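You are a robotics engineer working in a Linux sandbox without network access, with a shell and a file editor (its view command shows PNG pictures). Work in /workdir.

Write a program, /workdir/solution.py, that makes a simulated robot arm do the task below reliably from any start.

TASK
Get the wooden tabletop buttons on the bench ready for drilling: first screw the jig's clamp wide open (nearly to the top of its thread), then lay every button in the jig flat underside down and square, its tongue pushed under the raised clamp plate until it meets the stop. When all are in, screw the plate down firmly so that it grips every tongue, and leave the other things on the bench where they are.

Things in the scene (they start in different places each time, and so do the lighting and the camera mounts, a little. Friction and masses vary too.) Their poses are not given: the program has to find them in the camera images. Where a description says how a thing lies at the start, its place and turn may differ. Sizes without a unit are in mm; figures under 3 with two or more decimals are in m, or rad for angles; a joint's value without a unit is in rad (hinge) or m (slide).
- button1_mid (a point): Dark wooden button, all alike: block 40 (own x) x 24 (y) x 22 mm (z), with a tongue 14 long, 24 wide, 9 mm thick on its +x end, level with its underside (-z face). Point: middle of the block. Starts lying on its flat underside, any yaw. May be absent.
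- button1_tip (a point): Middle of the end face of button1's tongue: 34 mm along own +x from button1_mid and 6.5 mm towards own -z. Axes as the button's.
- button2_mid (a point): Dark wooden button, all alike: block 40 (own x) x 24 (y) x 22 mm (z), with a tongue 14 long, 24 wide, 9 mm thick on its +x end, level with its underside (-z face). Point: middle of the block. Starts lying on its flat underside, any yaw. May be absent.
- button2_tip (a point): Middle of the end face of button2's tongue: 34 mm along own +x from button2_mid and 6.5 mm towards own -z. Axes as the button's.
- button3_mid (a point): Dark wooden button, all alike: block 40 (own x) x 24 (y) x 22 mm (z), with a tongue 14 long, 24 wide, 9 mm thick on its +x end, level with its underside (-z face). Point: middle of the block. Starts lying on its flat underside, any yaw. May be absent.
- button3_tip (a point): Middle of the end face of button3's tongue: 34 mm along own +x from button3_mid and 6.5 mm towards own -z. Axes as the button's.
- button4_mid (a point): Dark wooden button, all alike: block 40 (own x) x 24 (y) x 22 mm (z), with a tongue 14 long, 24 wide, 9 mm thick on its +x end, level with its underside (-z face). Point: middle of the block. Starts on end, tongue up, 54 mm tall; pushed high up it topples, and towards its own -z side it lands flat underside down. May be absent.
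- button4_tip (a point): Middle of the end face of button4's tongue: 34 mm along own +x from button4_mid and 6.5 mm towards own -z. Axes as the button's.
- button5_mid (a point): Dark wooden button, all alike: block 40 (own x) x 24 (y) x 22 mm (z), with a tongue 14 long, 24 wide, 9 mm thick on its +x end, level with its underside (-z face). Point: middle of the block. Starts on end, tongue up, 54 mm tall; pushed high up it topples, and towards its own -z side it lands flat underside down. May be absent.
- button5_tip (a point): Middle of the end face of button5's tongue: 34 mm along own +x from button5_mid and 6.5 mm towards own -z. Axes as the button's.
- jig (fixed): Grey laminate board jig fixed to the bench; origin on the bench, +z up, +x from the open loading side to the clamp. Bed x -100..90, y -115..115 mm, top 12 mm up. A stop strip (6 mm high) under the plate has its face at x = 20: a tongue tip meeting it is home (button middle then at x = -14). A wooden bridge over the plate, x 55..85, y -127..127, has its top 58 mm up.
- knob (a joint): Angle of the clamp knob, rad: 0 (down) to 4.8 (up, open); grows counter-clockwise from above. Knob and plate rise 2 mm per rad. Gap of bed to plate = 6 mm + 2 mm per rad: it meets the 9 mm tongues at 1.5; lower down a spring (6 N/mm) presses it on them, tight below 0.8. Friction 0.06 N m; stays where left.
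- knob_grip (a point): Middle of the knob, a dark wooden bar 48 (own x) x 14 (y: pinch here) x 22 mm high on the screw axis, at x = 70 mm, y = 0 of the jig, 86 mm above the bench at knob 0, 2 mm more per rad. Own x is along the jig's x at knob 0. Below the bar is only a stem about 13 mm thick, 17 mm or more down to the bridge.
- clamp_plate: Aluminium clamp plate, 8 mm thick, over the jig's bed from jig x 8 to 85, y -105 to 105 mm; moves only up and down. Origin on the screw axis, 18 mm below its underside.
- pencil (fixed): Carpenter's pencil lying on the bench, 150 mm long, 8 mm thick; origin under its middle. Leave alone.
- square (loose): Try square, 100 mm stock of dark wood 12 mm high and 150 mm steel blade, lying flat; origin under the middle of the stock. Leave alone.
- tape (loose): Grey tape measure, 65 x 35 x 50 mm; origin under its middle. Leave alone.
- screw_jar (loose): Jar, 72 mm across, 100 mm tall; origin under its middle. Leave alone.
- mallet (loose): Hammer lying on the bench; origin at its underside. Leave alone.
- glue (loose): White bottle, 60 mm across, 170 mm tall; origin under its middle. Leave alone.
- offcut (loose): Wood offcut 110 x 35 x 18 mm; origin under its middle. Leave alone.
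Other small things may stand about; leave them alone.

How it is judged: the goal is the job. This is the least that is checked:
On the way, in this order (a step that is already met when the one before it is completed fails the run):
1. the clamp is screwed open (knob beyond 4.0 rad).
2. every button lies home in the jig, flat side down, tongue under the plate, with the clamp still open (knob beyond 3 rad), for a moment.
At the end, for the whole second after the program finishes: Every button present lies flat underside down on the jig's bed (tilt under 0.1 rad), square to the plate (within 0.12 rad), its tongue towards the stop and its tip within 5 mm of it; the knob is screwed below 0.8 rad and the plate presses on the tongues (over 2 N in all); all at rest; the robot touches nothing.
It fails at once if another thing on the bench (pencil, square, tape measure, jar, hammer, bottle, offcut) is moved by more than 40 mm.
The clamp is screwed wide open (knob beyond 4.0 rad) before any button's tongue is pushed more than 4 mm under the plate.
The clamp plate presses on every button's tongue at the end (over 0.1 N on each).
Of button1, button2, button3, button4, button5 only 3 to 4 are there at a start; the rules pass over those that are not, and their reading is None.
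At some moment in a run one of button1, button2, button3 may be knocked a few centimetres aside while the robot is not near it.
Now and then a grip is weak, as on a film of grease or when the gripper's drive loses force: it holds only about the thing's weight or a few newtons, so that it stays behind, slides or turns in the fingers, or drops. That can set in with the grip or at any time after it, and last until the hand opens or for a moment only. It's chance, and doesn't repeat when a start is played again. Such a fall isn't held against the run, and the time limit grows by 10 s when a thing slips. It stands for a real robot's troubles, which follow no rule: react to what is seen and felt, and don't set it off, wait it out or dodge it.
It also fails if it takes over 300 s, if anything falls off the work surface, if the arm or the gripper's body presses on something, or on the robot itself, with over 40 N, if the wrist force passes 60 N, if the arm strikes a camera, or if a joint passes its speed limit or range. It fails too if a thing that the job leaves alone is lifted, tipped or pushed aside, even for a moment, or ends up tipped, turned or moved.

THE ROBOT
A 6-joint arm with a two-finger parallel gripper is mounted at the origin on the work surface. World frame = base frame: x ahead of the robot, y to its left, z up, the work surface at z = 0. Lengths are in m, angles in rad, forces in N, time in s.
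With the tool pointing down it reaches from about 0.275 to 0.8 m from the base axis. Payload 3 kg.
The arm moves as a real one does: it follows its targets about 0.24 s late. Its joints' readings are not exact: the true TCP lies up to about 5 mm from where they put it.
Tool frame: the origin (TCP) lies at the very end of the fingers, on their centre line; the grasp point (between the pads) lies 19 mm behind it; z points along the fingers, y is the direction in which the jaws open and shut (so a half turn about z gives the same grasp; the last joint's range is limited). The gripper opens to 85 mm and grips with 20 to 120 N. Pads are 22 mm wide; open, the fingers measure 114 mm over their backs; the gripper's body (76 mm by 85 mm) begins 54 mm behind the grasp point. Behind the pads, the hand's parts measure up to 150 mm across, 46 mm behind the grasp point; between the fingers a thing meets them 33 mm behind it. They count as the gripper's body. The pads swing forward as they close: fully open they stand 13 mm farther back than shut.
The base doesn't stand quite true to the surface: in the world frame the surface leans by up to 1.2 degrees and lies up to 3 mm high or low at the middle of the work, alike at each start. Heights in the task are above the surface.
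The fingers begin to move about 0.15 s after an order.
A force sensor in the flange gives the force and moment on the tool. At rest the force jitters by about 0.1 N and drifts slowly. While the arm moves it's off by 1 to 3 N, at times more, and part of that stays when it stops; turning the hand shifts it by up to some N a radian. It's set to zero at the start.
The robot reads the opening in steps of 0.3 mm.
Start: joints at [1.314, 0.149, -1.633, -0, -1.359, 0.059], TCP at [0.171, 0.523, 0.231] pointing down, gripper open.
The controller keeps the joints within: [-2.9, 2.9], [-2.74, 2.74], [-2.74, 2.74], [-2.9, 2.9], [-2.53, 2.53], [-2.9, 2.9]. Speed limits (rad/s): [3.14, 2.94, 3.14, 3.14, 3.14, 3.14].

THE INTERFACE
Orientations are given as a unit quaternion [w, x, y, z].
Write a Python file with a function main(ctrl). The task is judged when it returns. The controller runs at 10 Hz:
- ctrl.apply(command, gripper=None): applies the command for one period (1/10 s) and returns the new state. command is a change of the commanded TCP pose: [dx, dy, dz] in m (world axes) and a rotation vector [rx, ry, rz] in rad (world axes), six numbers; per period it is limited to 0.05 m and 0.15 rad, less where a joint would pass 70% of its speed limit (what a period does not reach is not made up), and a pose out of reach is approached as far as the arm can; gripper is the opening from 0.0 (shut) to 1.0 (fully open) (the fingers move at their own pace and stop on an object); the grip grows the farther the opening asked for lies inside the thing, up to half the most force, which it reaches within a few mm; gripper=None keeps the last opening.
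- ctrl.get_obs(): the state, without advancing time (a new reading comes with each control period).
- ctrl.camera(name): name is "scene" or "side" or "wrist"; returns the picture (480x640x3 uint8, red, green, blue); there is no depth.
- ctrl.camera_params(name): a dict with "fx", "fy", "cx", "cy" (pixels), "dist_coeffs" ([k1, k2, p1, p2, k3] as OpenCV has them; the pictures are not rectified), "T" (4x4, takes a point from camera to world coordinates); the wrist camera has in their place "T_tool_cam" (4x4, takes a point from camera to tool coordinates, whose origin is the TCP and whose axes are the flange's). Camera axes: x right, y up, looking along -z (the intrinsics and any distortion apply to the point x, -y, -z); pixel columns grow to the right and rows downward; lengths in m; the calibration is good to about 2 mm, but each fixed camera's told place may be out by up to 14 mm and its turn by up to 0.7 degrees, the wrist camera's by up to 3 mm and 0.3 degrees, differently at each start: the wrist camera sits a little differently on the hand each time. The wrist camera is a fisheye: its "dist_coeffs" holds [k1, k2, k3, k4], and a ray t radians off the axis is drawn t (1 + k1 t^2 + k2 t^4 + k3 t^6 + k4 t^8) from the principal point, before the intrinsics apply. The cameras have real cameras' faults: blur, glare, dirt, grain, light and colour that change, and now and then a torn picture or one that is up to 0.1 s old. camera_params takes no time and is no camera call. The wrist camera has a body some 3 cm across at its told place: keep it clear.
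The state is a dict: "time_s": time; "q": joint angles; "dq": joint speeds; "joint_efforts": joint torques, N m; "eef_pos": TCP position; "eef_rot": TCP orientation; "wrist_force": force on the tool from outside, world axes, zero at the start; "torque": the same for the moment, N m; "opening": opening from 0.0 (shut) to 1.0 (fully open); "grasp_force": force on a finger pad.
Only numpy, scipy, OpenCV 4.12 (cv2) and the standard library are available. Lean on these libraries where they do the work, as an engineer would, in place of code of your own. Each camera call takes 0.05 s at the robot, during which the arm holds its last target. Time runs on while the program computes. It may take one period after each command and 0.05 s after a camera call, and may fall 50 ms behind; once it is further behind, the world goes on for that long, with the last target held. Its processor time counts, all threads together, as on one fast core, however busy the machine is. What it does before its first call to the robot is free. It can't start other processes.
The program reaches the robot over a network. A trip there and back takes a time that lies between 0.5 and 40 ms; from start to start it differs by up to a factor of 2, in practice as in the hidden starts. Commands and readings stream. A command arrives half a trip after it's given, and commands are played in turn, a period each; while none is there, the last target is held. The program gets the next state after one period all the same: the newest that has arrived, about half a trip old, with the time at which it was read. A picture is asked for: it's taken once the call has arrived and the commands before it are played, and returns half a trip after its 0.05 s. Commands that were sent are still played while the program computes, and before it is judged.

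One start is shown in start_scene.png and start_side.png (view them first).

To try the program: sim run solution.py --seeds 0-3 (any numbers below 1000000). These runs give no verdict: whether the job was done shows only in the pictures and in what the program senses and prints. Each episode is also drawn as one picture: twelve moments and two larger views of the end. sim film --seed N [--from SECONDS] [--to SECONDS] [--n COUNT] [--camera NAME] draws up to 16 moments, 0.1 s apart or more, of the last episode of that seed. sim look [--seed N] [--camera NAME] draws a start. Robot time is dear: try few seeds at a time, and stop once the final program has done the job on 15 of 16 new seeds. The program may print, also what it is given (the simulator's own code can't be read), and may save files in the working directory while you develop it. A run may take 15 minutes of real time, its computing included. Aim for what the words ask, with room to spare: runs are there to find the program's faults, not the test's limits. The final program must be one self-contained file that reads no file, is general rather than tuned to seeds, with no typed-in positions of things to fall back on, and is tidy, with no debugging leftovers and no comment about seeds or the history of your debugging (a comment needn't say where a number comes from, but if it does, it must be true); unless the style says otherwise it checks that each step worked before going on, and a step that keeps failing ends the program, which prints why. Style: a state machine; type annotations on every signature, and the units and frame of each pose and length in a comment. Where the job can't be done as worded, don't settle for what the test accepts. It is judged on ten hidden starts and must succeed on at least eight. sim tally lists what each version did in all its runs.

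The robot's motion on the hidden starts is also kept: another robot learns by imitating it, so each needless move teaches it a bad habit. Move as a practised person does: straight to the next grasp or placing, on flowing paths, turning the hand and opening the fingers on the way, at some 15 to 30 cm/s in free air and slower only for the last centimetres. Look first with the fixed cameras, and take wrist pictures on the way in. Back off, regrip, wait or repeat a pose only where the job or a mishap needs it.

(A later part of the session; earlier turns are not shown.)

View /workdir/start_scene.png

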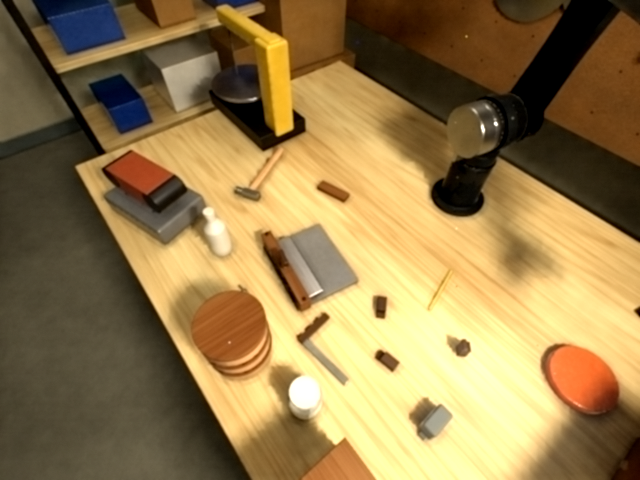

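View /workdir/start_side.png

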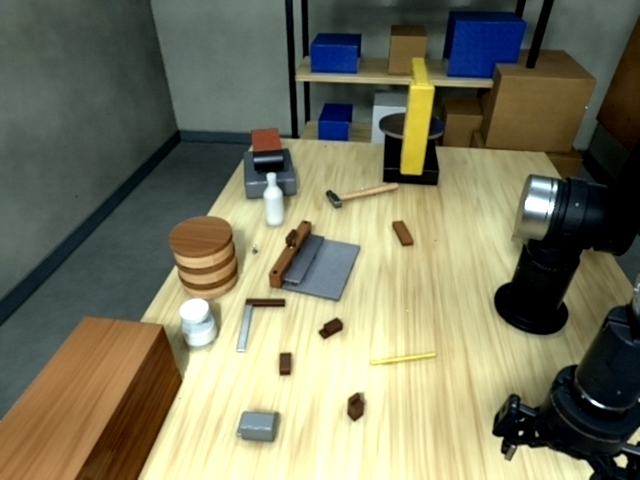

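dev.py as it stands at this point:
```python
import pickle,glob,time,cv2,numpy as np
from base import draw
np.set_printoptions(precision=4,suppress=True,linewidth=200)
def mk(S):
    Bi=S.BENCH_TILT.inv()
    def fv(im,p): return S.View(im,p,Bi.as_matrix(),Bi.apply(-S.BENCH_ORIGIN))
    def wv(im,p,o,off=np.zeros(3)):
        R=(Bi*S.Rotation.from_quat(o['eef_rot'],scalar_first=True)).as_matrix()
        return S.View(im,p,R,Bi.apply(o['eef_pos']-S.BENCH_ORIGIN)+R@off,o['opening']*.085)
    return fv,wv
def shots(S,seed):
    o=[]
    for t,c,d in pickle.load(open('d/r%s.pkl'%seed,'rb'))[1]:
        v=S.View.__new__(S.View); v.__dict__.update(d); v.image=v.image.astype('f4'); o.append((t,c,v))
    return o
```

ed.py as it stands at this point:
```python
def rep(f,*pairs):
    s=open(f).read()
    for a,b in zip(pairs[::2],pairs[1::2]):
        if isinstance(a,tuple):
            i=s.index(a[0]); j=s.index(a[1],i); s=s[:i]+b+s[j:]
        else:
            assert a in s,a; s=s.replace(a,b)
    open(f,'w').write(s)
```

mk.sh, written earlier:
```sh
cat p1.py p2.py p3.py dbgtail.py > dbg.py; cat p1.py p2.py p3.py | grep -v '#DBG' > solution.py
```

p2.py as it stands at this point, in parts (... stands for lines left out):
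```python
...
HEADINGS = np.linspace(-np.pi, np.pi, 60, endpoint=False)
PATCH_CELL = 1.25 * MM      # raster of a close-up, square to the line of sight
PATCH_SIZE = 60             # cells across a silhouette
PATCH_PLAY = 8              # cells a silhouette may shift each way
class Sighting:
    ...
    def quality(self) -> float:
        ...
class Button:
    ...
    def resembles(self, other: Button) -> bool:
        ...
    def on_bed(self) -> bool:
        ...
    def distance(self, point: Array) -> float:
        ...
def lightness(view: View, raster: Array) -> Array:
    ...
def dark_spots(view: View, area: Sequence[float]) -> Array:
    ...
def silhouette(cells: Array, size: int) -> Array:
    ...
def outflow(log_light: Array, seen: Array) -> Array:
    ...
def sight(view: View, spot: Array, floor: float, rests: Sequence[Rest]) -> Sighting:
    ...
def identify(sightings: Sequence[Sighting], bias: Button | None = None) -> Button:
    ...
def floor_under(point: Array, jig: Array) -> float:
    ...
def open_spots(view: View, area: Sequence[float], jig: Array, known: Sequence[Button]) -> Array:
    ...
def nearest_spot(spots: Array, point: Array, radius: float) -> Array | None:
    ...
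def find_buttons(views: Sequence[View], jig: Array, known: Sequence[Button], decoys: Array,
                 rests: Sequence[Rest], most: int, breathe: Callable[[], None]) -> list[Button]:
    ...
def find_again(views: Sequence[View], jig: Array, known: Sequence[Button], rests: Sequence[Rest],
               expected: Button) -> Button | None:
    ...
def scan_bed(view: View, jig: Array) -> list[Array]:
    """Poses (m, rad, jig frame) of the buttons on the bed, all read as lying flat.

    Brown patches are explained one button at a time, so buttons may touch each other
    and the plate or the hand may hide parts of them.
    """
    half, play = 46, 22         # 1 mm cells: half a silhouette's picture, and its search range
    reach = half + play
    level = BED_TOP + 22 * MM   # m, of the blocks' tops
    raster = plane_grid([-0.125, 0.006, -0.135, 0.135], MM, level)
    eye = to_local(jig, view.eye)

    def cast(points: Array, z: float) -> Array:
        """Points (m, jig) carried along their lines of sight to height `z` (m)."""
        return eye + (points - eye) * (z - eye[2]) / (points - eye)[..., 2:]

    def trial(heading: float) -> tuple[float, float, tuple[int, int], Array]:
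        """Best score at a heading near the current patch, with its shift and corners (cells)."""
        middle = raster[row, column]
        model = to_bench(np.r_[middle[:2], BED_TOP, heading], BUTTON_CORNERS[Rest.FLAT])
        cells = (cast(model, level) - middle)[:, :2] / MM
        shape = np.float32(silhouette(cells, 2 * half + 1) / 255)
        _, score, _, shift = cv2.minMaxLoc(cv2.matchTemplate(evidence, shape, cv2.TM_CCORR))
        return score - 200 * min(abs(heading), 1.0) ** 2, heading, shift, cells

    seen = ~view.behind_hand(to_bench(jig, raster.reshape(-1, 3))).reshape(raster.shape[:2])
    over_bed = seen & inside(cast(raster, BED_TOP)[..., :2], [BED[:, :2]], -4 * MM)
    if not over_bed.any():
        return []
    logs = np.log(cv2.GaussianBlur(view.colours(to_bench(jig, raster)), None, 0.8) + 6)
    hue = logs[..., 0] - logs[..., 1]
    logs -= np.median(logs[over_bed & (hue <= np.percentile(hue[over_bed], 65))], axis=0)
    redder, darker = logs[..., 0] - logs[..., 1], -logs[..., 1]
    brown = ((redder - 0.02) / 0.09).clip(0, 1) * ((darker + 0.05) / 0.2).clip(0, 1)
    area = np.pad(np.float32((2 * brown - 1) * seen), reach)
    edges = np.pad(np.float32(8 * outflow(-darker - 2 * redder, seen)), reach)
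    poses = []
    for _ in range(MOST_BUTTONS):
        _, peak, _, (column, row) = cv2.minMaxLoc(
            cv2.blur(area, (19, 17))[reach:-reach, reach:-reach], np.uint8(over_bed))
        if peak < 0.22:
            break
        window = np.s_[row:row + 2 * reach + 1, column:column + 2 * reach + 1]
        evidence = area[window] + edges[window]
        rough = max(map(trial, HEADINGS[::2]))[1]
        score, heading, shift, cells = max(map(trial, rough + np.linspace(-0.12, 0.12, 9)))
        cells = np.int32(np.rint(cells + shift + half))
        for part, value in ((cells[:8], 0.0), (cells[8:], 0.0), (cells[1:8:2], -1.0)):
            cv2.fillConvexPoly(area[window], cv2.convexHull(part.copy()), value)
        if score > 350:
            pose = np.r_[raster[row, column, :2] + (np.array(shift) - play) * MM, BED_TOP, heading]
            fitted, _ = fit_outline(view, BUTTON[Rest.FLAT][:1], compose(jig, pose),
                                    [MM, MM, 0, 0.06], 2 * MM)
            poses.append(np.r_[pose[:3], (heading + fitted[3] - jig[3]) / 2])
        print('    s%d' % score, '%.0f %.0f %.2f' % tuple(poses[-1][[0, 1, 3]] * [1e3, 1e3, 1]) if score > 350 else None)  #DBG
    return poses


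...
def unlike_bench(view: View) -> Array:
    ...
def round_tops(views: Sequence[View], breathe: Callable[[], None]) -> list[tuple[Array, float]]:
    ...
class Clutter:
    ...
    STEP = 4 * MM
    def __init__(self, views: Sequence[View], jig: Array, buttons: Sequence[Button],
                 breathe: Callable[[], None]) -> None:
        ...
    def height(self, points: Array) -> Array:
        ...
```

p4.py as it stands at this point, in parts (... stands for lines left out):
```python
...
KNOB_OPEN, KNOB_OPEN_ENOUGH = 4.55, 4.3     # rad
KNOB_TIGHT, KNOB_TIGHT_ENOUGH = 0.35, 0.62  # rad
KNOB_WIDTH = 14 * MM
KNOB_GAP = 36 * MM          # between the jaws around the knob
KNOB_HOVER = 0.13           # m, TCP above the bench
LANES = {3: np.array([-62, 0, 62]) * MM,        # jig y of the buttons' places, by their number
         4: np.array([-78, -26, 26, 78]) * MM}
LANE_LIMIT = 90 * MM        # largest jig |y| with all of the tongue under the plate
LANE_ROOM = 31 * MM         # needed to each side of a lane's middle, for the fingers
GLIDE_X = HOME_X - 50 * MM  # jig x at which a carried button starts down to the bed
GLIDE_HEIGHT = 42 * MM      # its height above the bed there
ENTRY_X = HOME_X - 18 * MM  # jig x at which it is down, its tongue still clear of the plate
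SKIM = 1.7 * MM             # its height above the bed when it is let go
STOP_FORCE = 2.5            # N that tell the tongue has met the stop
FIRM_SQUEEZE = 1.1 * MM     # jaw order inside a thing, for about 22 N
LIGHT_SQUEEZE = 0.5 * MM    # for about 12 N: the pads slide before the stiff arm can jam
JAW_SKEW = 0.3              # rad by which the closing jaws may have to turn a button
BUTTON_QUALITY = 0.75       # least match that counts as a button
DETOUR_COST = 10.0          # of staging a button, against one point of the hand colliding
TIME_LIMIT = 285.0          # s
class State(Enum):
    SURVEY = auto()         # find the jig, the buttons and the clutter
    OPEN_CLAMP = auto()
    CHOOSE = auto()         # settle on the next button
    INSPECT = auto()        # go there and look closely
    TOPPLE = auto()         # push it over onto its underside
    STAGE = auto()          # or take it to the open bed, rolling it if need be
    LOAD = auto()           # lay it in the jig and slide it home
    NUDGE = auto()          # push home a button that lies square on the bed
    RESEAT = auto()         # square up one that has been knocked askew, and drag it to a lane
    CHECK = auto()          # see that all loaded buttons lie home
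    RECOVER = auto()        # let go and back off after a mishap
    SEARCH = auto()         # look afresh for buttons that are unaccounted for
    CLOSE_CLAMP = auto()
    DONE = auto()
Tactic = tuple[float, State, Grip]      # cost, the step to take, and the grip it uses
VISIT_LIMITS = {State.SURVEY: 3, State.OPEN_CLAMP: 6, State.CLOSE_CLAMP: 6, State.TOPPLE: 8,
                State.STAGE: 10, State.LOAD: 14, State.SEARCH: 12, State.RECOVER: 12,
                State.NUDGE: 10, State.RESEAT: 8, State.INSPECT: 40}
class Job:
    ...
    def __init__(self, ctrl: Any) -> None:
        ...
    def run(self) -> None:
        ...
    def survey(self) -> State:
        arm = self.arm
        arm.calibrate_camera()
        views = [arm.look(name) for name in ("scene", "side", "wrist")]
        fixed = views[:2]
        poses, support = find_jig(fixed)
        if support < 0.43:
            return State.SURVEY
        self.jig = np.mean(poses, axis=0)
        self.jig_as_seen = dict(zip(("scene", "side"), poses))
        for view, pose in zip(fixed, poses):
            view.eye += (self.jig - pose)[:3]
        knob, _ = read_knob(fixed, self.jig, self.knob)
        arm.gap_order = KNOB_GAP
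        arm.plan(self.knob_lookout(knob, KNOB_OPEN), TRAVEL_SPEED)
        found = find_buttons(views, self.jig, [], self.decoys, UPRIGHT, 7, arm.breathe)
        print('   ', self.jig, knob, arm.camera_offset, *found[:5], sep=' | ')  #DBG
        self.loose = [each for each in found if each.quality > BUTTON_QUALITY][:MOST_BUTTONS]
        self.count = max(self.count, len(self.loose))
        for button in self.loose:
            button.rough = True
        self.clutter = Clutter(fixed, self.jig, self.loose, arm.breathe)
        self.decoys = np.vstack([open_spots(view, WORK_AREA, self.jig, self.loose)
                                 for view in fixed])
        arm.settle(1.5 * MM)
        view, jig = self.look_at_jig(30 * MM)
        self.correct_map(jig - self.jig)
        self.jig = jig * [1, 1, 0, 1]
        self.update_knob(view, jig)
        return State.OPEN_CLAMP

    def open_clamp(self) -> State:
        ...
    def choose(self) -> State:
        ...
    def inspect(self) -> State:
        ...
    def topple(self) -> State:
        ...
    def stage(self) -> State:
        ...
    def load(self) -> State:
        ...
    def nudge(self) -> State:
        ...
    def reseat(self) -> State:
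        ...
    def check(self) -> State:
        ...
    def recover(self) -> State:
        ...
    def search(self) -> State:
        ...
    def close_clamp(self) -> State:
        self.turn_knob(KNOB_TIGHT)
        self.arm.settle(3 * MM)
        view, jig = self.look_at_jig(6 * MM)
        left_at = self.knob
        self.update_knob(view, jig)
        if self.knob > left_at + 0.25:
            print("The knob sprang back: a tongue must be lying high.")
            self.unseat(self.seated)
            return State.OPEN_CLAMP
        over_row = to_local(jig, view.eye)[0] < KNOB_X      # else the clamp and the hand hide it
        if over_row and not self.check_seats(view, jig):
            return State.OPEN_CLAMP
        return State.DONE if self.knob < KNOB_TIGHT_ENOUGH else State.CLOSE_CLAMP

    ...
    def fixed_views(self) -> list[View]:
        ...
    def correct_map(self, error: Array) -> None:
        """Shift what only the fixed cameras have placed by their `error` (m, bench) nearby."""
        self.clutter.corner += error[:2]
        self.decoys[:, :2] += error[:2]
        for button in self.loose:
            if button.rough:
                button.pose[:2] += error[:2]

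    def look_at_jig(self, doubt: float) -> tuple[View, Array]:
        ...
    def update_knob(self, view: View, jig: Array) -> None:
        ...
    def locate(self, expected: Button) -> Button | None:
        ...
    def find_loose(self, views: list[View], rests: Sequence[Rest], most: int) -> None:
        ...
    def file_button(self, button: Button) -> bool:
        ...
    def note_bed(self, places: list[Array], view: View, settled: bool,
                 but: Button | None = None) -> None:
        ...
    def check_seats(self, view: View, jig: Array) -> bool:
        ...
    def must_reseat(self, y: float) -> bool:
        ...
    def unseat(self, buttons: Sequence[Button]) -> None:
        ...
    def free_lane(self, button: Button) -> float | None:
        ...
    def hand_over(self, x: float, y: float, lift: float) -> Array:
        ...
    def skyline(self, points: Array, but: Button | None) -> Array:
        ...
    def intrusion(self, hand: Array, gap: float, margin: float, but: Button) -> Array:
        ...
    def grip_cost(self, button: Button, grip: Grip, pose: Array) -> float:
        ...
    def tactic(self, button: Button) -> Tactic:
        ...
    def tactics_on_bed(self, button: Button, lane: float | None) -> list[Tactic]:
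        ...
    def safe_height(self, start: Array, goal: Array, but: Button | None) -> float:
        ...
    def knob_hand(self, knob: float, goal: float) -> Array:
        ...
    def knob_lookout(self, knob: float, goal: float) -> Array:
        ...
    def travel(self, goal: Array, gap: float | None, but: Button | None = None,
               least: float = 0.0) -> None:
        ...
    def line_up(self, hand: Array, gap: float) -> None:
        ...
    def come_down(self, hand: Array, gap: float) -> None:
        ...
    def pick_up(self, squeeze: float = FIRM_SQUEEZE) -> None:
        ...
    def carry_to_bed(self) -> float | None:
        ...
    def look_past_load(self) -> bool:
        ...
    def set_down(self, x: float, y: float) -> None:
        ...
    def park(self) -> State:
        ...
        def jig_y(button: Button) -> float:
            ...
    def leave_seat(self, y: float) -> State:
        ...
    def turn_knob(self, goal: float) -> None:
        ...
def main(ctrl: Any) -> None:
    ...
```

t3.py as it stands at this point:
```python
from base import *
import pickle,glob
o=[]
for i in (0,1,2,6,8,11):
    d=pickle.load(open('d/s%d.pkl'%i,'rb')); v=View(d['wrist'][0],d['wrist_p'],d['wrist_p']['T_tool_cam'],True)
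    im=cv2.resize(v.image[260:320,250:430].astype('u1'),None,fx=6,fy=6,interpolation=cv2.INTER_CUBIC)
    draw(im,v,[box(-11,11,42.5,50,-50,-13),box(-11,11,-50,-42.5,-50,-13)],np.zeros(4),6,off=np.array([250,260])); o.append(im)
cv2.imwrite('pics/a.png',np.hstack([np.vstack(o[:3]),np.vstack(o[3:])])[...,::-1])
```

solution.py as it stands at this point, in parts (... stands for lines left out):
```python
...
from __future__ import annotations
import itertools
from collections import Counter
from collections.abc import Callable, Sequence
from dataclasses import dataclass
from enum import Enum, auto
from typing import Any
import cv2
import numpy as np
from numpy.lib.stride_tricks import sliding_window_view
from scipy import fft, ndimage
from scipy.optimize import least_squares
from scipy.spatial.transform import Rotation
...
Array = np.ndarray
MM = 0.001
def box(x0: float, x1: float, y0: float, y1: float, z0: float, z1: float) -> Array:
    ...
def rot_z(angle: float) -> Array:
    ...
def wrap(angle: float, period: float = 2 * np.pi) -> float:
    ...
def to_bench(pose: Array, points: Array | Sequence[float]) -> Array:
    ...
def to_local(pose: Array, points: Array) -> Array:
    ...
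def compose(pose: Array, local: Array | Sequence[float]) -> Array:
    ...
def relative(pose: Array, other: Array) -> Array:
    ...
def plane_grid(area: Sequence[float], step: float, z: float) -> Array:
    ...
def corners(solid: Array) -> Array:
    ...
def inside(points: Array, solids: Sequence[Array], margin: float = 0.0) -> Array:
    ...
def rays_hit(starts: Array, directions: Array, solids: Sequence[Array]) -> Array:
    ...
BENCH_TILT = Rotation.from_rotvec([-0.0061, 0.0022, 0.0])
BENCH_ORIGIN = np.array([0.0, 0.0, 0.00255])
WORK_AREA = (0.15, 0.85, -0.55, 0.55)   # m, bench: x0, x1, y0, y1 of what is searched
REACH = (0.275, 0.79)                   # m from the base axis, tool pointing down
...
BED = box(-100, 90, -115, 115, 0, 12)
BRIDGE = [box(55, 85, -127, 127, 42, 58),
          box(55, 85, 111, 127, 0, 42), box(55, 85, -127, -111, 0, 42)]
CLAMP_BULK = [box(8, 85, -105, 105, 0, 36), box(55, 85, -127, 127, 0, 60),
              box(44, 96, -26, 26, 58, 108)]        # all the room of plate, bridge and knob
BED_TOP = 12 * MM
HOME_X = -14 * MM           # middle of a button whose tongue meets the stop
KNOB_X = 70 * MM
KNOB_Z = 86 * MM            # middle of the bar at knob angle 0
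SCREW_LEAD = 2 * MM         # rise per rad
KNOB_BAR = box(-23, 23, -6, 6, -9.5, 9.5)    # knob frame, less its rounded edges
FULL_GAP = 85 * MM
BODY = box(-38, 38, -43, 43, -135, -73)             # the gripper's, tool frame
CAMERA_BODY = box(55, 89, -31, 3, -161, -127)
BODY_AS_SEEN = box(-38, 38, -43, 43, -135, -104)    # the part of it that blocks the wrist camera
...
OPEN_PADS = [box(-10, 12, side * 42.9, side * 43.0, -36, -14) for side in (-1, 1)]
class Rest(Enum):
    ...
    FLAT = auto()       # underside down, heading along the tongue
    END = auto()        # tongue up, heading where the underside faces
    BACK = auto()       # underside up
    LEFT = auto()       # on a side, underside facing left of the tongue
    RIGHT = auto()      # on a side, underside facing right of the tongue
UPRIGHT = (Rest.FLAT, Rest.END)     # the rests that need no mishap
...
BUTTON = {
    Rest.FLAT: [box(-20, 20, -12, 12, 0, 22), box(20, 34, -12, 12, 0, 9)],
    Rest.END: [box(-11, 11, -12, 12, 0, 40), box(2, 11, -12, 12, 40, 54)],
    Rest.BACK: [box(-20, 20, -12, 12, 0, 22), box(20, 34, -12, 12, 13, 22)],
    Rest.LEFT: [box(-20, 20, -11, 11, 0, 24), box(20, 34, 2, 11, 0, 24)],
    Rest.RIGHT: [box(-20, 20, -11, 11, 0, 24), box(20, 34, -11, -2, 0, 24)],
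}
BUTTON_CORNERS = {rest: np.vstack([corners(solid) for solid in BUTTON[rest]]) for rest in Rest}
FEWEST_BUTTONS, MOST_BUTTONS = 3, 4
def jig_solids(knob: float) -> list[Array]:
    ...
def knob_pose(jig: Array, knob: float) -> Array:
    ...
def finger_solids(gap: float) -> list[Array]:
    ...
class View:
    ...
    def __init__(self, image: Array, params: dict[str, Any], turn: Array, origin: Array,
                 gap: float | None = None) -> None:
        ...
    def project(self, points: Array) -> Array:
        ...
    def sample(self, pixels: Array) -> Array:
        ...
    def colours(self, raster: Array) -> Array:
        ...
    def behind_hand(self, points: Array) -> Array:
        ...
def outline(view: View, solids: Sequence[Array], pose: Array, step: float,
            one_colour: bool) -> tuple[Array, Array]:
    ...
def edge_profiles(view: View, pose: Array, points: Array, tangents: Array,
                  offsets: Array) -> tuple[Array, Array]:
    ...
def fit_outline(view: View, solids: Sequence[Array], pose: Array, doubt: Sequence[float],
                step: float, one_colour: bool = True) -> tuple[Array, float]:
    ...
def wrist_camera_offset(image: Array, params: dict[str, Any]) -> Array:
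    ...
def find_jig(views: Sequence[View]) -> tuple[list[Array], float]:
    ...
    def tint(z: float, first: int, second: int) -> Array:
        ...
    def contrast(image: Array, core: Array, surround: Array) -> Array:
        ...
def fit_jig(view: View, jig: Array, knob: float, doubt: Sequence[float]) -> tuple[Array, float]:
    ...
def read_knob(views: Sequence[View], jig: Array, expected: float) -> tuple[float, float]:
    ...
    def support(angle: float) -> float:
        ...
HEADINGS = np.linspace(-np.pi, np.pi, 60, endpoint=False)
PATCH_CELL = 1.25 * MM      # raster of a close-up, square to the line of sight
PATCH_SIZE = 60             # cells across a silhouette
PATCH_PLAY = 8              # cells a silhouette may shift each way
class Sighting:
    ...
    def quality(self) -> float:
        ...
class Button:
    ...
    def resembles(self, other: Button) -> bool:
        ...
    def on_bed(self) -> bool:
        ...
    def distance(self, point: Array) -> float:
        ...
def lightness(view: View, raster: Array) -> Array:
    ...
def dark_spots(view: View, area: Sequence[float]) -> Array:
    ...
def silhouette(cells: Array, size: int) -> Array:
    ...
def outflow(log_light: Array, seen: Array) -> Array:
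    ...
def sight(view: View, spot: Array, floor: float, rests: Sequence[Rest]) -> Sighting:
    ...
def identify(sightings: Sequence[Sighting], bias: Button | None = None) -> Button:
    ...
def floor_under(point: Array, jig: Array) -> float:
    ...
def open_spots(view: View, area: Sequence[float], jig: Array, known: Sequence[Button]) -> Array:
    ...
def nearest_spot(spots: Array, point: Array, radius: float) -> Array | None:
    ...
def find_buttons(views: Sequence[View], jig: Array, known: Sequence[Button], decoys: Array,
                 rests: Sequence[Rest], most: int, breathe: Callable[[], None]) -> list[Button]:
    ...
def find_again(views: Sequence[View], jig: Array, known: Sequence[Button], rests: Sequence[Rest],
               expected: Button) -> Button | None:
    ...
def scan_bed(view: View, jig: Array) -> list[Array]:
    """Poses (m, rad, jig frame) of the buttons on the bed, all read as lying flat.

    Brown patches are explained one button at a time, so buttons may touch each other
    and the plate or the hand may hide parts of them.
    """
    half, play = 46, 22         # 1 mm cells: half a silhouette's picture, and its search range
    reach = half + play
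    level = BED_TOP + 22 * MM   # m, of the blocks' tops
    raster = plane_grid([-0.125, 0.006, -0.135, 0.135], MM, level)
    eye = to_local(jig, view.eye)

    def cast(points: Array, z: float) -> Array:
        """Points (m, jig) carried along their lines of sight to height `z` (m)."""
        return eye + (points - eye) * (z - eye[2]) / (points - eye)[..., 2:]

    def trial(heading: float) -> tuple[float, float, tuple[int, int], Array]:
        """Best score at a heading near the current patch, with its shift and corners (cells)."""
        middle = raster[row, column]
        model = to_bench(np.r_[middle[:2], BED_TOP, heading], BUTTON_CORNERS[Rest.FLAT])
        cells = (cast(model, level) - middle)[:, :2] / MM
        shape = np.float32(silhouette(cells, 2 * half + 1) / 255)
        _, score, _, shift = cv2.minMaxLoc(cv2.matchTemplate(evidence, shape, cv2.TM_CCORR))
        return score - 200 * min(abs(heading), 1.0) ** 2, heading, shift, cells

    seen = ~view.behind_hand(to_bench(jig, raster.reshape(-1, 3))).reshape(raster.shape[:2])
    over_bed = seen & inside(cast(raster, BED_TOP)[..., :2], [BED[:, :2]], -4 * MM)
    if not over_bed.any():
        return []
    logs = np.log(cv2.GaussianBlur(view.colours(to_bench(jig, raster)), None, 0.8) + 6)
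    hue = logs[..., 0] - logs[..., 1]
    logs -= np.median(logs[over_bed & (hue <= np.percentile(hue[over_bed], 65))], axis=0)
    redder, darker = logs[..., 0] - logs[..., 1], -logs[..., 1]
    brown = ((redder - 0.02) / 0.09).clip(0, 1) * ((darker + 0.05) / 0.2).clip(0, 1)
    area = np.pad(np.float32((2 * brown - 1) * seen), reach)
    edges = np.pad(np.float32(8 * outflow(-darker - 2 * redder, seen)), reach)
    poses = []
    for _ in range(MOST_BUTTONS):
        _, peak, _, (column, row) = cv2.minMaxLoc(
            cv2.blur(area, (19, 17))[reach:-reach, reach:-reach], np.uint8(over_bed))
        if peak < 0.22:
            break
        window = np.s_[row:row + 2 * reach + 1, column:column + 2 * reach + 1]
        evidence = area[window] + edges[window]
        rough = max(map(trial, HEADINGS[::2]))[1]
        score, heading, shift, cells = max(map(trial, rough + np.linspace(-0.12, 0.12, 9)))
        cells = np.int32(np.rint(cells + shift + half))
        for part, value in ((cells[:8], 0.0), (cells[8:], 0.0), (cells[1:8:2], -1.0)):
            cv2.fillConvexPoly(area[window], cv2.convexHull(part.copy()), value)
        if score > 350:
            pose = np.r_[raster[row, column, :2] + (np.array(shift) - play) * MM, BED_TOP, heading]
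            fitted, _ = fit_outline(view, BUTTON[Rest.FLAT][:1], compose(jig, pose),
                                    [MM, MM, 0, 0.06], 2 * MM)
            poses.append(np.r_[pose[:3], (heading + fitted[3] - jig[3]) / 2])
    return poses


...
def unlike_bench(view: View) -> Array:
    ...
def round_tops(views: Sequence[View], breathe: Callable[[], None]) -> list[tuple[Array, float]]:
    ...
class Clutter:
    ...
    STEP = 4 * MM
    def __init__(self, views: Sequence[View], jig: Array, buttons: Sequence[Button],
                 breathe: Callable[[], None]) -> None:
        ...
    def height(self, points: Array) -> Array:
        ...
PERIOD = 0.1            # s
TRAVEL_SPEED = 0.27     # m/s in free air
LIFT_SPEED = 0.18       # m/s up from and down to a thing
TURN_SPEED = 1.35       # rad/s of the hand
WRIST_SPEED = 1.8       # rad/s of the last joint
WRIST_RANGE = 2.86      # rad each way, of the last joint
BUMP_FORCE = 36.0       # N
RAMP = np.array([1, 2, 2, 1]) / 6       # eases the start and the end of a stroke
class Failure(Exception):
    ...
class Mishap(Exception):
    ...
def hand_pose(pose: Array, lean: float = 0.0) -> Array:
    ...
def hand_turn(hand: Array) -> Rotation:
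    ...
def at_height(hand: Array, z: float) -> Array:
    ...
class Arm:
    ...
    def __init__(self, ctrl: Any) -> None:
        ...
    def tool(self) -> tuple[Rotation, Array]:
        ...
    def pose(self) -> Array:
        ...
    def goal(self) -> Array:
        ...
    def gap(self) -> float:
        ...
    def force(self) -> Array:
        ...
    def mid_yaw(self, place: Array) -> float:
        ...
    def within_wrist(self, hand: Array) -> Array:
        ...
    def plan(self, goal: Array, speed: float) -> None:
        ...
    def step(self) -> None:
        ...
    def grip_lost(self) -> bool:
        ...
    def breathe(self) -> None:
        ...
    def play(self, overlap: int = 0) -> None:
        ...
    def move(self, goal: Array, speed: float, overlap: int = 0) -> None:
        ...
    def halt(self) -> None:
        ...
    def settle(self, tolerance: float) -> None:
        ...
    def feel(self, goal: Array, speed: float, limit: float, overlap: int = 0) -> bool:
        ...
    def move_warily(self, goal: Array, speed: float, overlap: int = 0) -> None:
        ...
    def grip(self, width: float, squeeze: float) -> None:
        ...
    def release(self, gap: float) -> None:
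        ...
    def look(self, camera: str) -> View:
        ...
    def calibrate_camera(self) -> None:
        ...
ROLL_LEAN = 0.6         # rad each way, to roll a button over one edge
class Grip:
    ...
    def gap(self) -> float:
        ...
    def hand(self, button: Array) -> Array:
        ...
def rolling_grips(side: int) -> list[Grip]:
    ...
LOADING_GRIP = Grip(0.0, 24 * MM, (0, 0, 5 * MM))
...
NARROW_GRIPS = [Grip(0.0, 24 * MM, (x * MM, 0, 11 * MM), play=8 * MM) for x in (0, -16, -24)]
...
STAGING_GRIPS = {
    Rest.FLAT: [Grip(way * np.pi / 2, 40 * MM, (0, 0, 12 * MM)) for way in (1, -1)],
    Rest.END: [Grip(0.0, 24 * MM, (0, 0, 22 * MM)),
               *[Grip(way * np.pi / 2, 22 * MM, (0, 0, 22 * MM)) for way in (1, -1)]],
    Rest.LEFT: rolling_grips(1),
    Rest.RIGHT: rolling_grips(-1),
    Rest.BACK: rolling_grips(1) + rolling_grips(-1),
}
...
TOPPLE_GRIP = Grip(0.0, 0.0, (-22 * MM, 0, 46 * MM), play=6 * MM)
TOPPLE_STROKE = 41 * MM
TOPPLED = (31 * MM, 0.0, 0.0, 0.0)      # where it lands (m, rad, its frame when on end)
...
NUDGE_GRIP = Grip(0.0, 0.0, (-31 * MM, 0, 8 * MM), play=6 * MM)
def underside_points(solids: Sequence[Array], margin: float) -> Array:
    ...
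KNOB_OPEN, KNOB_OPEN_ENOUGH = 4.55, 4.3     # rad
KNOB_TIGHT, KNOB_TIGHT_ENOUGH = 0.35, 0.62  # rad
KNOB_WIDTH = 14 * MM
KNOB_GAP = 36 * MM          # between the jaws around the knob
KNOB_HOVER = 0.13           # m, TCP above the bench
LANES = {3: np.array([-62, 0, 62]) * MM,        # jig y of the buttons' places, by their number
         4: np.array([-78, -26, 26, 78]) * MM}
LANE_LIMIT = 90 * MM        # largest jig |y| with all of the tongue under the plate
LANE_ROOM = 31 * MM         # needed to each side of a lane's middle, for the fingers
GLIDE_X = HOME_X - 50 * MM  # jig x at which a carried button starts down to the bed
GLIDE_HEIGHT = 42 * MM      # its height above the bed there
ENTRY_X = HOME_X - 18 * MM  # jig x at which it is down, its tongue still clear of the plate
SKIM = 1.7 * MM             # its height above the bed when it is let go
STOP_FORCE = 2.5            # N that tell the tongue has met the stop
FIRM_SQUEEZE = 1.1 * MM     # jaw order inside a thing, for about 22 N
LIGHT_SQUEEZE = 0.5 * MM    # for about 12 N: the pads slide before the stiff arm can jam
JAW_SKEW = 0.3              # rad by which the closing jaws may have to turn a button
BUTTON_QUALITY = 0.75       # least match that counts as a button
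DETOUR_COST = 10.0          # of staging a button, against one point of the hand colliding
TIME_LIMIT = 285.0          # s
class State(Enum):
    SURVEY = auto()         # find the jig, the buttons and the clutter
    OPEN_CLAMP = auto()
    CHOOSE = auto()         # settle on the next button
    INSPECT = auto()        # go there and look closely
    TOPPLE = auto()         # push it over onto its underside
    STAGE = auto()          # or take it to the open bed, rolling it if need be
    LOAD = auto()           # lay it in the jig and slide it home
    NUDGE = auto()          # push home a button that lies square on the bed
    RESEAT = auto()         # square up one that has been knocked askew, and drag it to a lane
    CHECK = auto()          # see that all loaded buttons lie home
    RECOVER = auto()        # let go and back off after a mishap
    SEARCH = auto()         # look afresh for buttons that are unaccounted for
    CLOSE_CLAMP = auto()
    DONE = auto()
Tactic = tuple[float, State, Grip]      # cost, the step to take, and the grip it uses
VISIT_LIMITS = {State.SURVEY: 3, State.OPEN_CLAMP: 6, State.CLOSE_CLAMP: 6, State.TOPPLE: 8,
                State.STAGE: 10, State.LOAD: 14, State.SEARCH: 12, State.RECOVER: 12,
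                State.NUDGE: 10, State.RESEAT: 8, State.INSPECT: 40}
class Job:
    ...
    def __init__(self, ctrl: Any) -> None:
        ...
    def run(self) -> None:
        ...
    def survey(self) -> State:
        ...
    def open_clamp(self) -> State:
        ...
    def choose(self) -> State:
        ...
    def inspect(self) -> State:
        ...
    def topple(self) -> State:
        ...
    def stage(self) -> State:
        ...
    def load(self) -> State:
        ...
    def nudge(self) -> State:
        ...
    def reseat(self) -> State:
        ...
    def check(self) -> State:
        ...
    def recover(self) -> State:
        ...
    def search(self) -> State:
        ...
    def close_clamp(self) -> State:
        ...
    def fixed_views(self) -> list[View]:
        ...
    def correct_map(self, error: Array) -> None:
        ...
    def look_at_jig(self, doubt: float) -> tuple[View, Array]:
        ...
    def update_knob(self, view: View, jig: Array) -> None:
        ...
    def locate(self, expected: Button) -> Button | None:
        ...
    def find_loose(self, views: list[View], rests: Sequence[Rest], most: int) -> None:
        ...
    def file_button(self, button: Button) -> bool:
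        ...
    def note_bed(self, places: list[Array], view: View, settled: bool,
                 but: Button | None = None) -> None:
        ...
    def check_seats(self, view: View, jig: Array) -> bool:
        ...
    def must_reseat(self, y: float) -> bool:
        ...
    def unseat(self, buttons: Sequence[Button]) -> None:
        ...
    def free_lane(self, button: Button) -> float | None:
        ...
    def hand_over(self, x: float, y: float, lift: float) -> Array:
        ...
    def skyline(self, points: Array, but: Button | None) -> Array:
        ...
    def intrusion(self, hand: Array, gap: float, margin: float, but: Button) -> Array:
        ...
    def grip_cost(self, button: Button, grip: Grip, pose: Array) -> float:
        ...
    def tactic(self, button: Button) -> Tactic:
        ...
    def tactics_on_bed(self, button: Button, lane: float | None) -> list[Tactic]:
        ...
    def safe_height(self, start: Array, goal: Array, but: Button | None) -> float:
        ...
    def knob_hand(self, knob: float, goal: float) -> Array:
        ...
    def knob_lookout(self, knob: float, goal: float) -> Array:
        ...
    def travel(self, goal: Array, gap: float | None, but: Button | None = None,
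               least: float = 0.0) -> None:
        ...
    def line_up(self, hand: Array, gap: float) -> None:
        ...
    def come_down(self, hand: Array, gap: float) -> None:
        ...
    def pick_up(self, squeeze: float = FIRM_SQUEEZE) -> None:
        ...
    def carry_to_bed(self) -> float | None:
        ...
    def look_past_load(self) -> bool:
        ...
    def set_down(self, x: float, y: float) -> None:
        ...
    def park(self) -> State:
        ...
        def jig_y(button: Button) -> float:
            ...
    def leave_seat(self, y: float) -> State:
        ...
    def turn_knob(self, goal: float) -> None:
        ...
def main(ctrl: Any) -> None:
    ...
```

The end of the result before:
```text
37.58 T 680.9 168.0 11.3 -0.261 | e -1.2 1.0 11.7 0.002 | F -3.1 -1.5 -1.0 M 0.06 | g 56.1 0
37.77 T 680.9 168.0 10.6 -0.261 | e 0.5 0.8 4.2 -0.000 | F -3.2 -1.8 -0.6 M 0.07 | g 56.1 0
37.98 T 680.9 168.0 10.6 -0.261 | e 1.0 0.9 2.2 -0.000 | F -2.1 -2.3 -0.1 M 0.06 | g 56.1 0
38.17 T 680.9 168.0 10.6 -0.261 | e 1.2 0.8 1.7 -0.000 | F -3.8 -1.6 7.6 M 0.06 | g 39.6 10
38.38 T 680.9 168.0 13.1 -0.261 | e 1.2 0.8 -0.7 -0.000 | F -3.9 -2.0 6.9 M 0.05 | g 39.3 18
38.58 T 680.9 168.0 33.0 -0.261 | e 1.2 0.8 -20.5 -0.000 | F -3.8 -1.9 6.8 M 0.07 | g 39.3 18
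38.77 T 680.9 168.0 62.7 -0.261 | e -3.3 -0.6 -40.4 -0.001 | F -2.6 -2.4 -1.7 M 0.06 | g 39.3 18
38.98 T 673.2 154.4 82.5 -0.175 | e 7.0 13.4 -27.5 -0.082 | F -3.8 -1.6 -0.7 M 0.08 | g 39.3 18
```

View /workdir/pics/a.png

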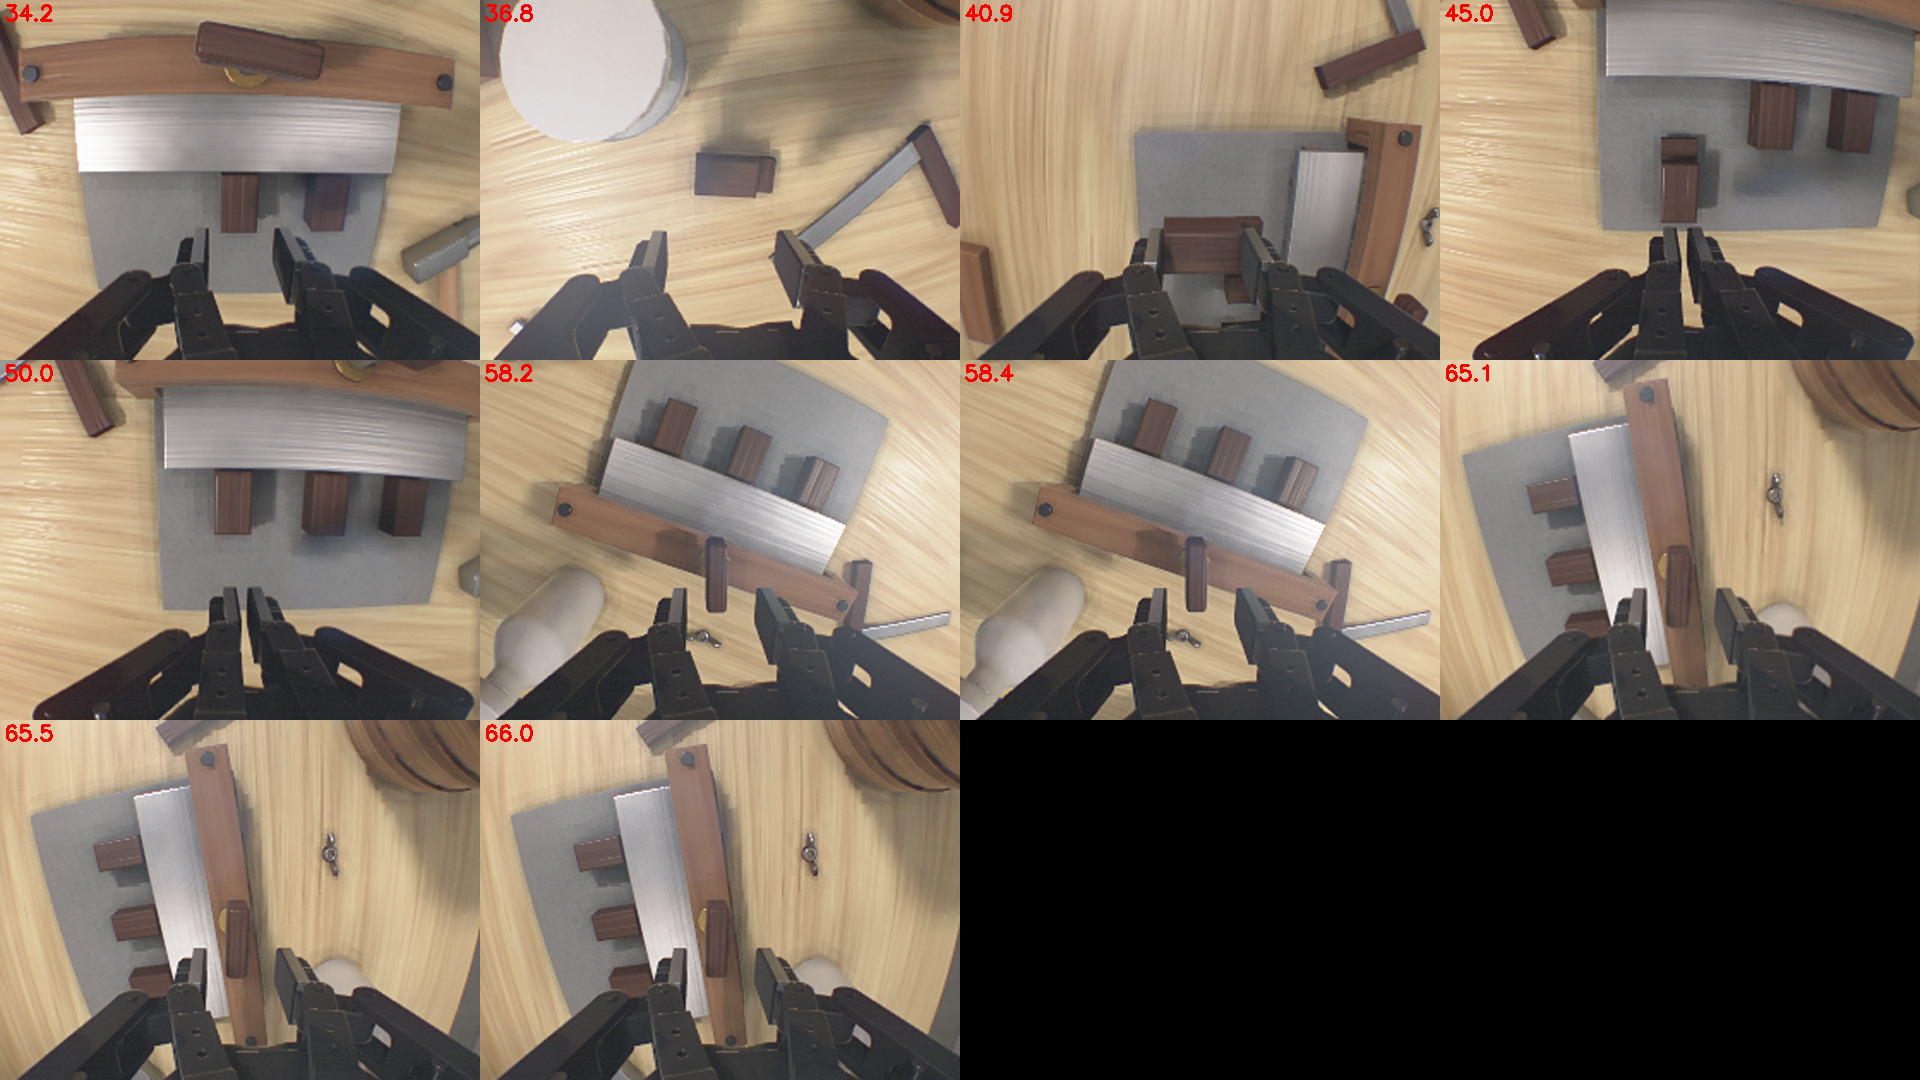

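```bash
cd /workdir; cat > t13.py <<'E'
from dev import *
import solution as S
from solution import *
J={0:[.569,-.091,0,-.217],8:[.634,-.132,0,.118],11:[.404,-.216,0,-.213],6:[.46,-.186,0,-.06],'9a':[.578,-.191,0,.117],5:[.579,-.271,0,-.101],4:[.626,-.164,0,-.187],10:[.479,-.262,0,-.158]}
for seed,j in J.items():
    j=np.array(j);o=[];A=[]
    for t,c,v in shots(S,seed):
        if c!='wrist' or t>75 or np.linalg.norm(v.origin[:2]-j[:2])>.15: continue
        jig,s=fit_jig(v,j,4.5,[.008,.008,.012,.02]); v.hand.append(box(-26,39,-26,39 if v.hand[2][1,1]<-.018 else 17,-22,10)) if v.origin[2]<.072 else 0
        P=scan_bed(v,jig); H=[p for p in P if abs(p[0]+.014)<.0025 and abs(p[3])<.07]; A+=H; o.append('%d:%d%s'%(t,len(H),'+%d'%(len(P)-len(H)) if len(P)>len(H) else ''))
    print(seed,*o,np.std(A,0)[[0,3]])
E
OMP_NUM_THREADS=1 python3 t13.py; python3 - <<'E'
from ed import rep
rep('p2.py',"    brown = ((redder - 0.02) / 0.09).clip(0, 1) * ((darker + 0.05) / 0.2).clip(0, 1)\n","    brown = ((redder - 0.015) / (0.07 + 0.12 * darker.clip(0))).clip(0, 1)\n    brown *= np.where(over_bed, 1.0, ((darker + 0.05) / 0.2).clip(0, 1))    # the bench is reddish too\n")
rep('p4.py',"        self.decoys[:, :2] += error[:2]\n","","        self.correct_map(jig - self.jig)\n","        self.correct_map(jig - self.jig)\n        self.decoys[:, :2] += (jig - self.jig)[:2]\n",
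"""        if over_row and not self.check_seats(view, jig):
            return State.OPEN_CLAMP
""","""        if over_row and not self.check_seats(view, jig) and self.loose:
            return State.OPEN_CLAMP     # one is seen astray, not merely lost in glare
""")
E
sh mk.sh; OMP_NUM_THREADS=1 python3 t13.py
```

```text
0 4:0 10:0 18:1 27:1 30:2 37:2 40:3 47:3 50:4 58:4 [0.0005 0.0108]
8 4:0 11:0 20:1 28:1 31:2 39:2 42:3 50:3 53:4 61:4 [0.0004 0.0202]
11 4:0 11:0 20:1 28:1 31:2 44:2 47:3 54:3 57:2+1 59:3+1 64:4 72:4 [0.0005 0.0224]
6 4:0 10:0 19:1 28:0+1 31:1+1 33:1 37:1 41:2 50:2 53:3 61:3 [0.0005 0.019 ]
9a 4:0 11:0 22:1 31:1 34:2 40:1 44:2+1 49:3 58:2 58:2 65:2 65:2 66:2 73:2 73:2 [0.0002 0.0176]
5 4:0 11:0 22:1 30:1 33:2 42:2 45:3 53:0 57:3+1 62:4 71:4 [0.0004 0.0115]
4 4:0 11:0 19:1 27:1 30:2 38:2 41:3 50:3 53:4 61:4 [0.0005 0.0111]
10 4:0 10:0 21:1 29:1 32:2 42:2 46:2+1 51:3 59:3 [0.0005 0.0128]
0 4:0 10:0 18:1 27:1 30:2 37:2 40:3 47:3 50:4 58:4 [0.0005 0.0101]
8 4:0 11:0 20:1 28:1 31:2 39:2 42:3 50:3 53:4 61:4 [0.0004 0.0194]
11 4:0 11:0 20:1 28:1 31:2 44:2 47:3 54:3 57:2+1 59:3+1 64:4 72:4 [0.0006 0.0247]
6 4:0 10:0 19:1 28:0+1 31:1+1 33:1 37:1 41:2 50:2 53:3 61:3 [0.0005 0.0208]
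9a 4:0 11:0 22:1 31:1 34:2 40:1 44:2+1 49:3 58:2 58:2 65:2 65:2 66:2 73:2 73:2 [0.0002 0.0192]
5 4:0 11:0 22:1 30:1 33:2 42:2 45:3 53:0 57:3+1 62:4 71:4 [0.0005 0.0104]
4 4:0 11:0 19:1 27:1 30:2 38:2 41:3 50:3 53:4 61:4 [0.0005 0.0118]
10 4:0 10:0 21:1 29:1 32:2 42:2 46:2+1 51:3 59:3 [0.0003 0.0127]
```

```bash
cd /workdir; cat > t14.py <<'E'
from dev import *
s=open('dbg.py').read().replace("    poses = []\n    for _ in range(MOST","    OUT.append(np.hstack([brown*255,redder*800+100,darker*200+100,over_bed*255]))\n    poses = []\n    for _ in range(MOST")+"\nOUT=[]\n"
open('lib.py','w').write(s)
import lib as S
from lib import *
for t,c,v in shots(S,'9a'):
    if c=='wrist' and (58<t<58.3 or 65<t<65.2):
        jig,s=fit_jig(v,np.array([.578,-.191,0,.117]),.4,[.008,.008,.012,.02]);print(jig,s);scan_bed(v,jig)
cv2.imwrite('pics/a.png',cv2.resize(np.hstack(OUT).clip(0,255).astype('u1'),None,fx=1.5,fy=1.5))
E
python3 t14.py
```

View /workdir/pics/a.png

```text
[ 0.5776 -0.1918  0.0018  0.1172] 0.606295108795166
    s1477 -14 -62 0.00
    s840 -14 0 0.03
    s186 None
[ 0.5784 -0.191   0.0038  0.12  ] 0.6044855117797852
    s1605 -14 0 0.01
    s1159 -13 63 0.00
```

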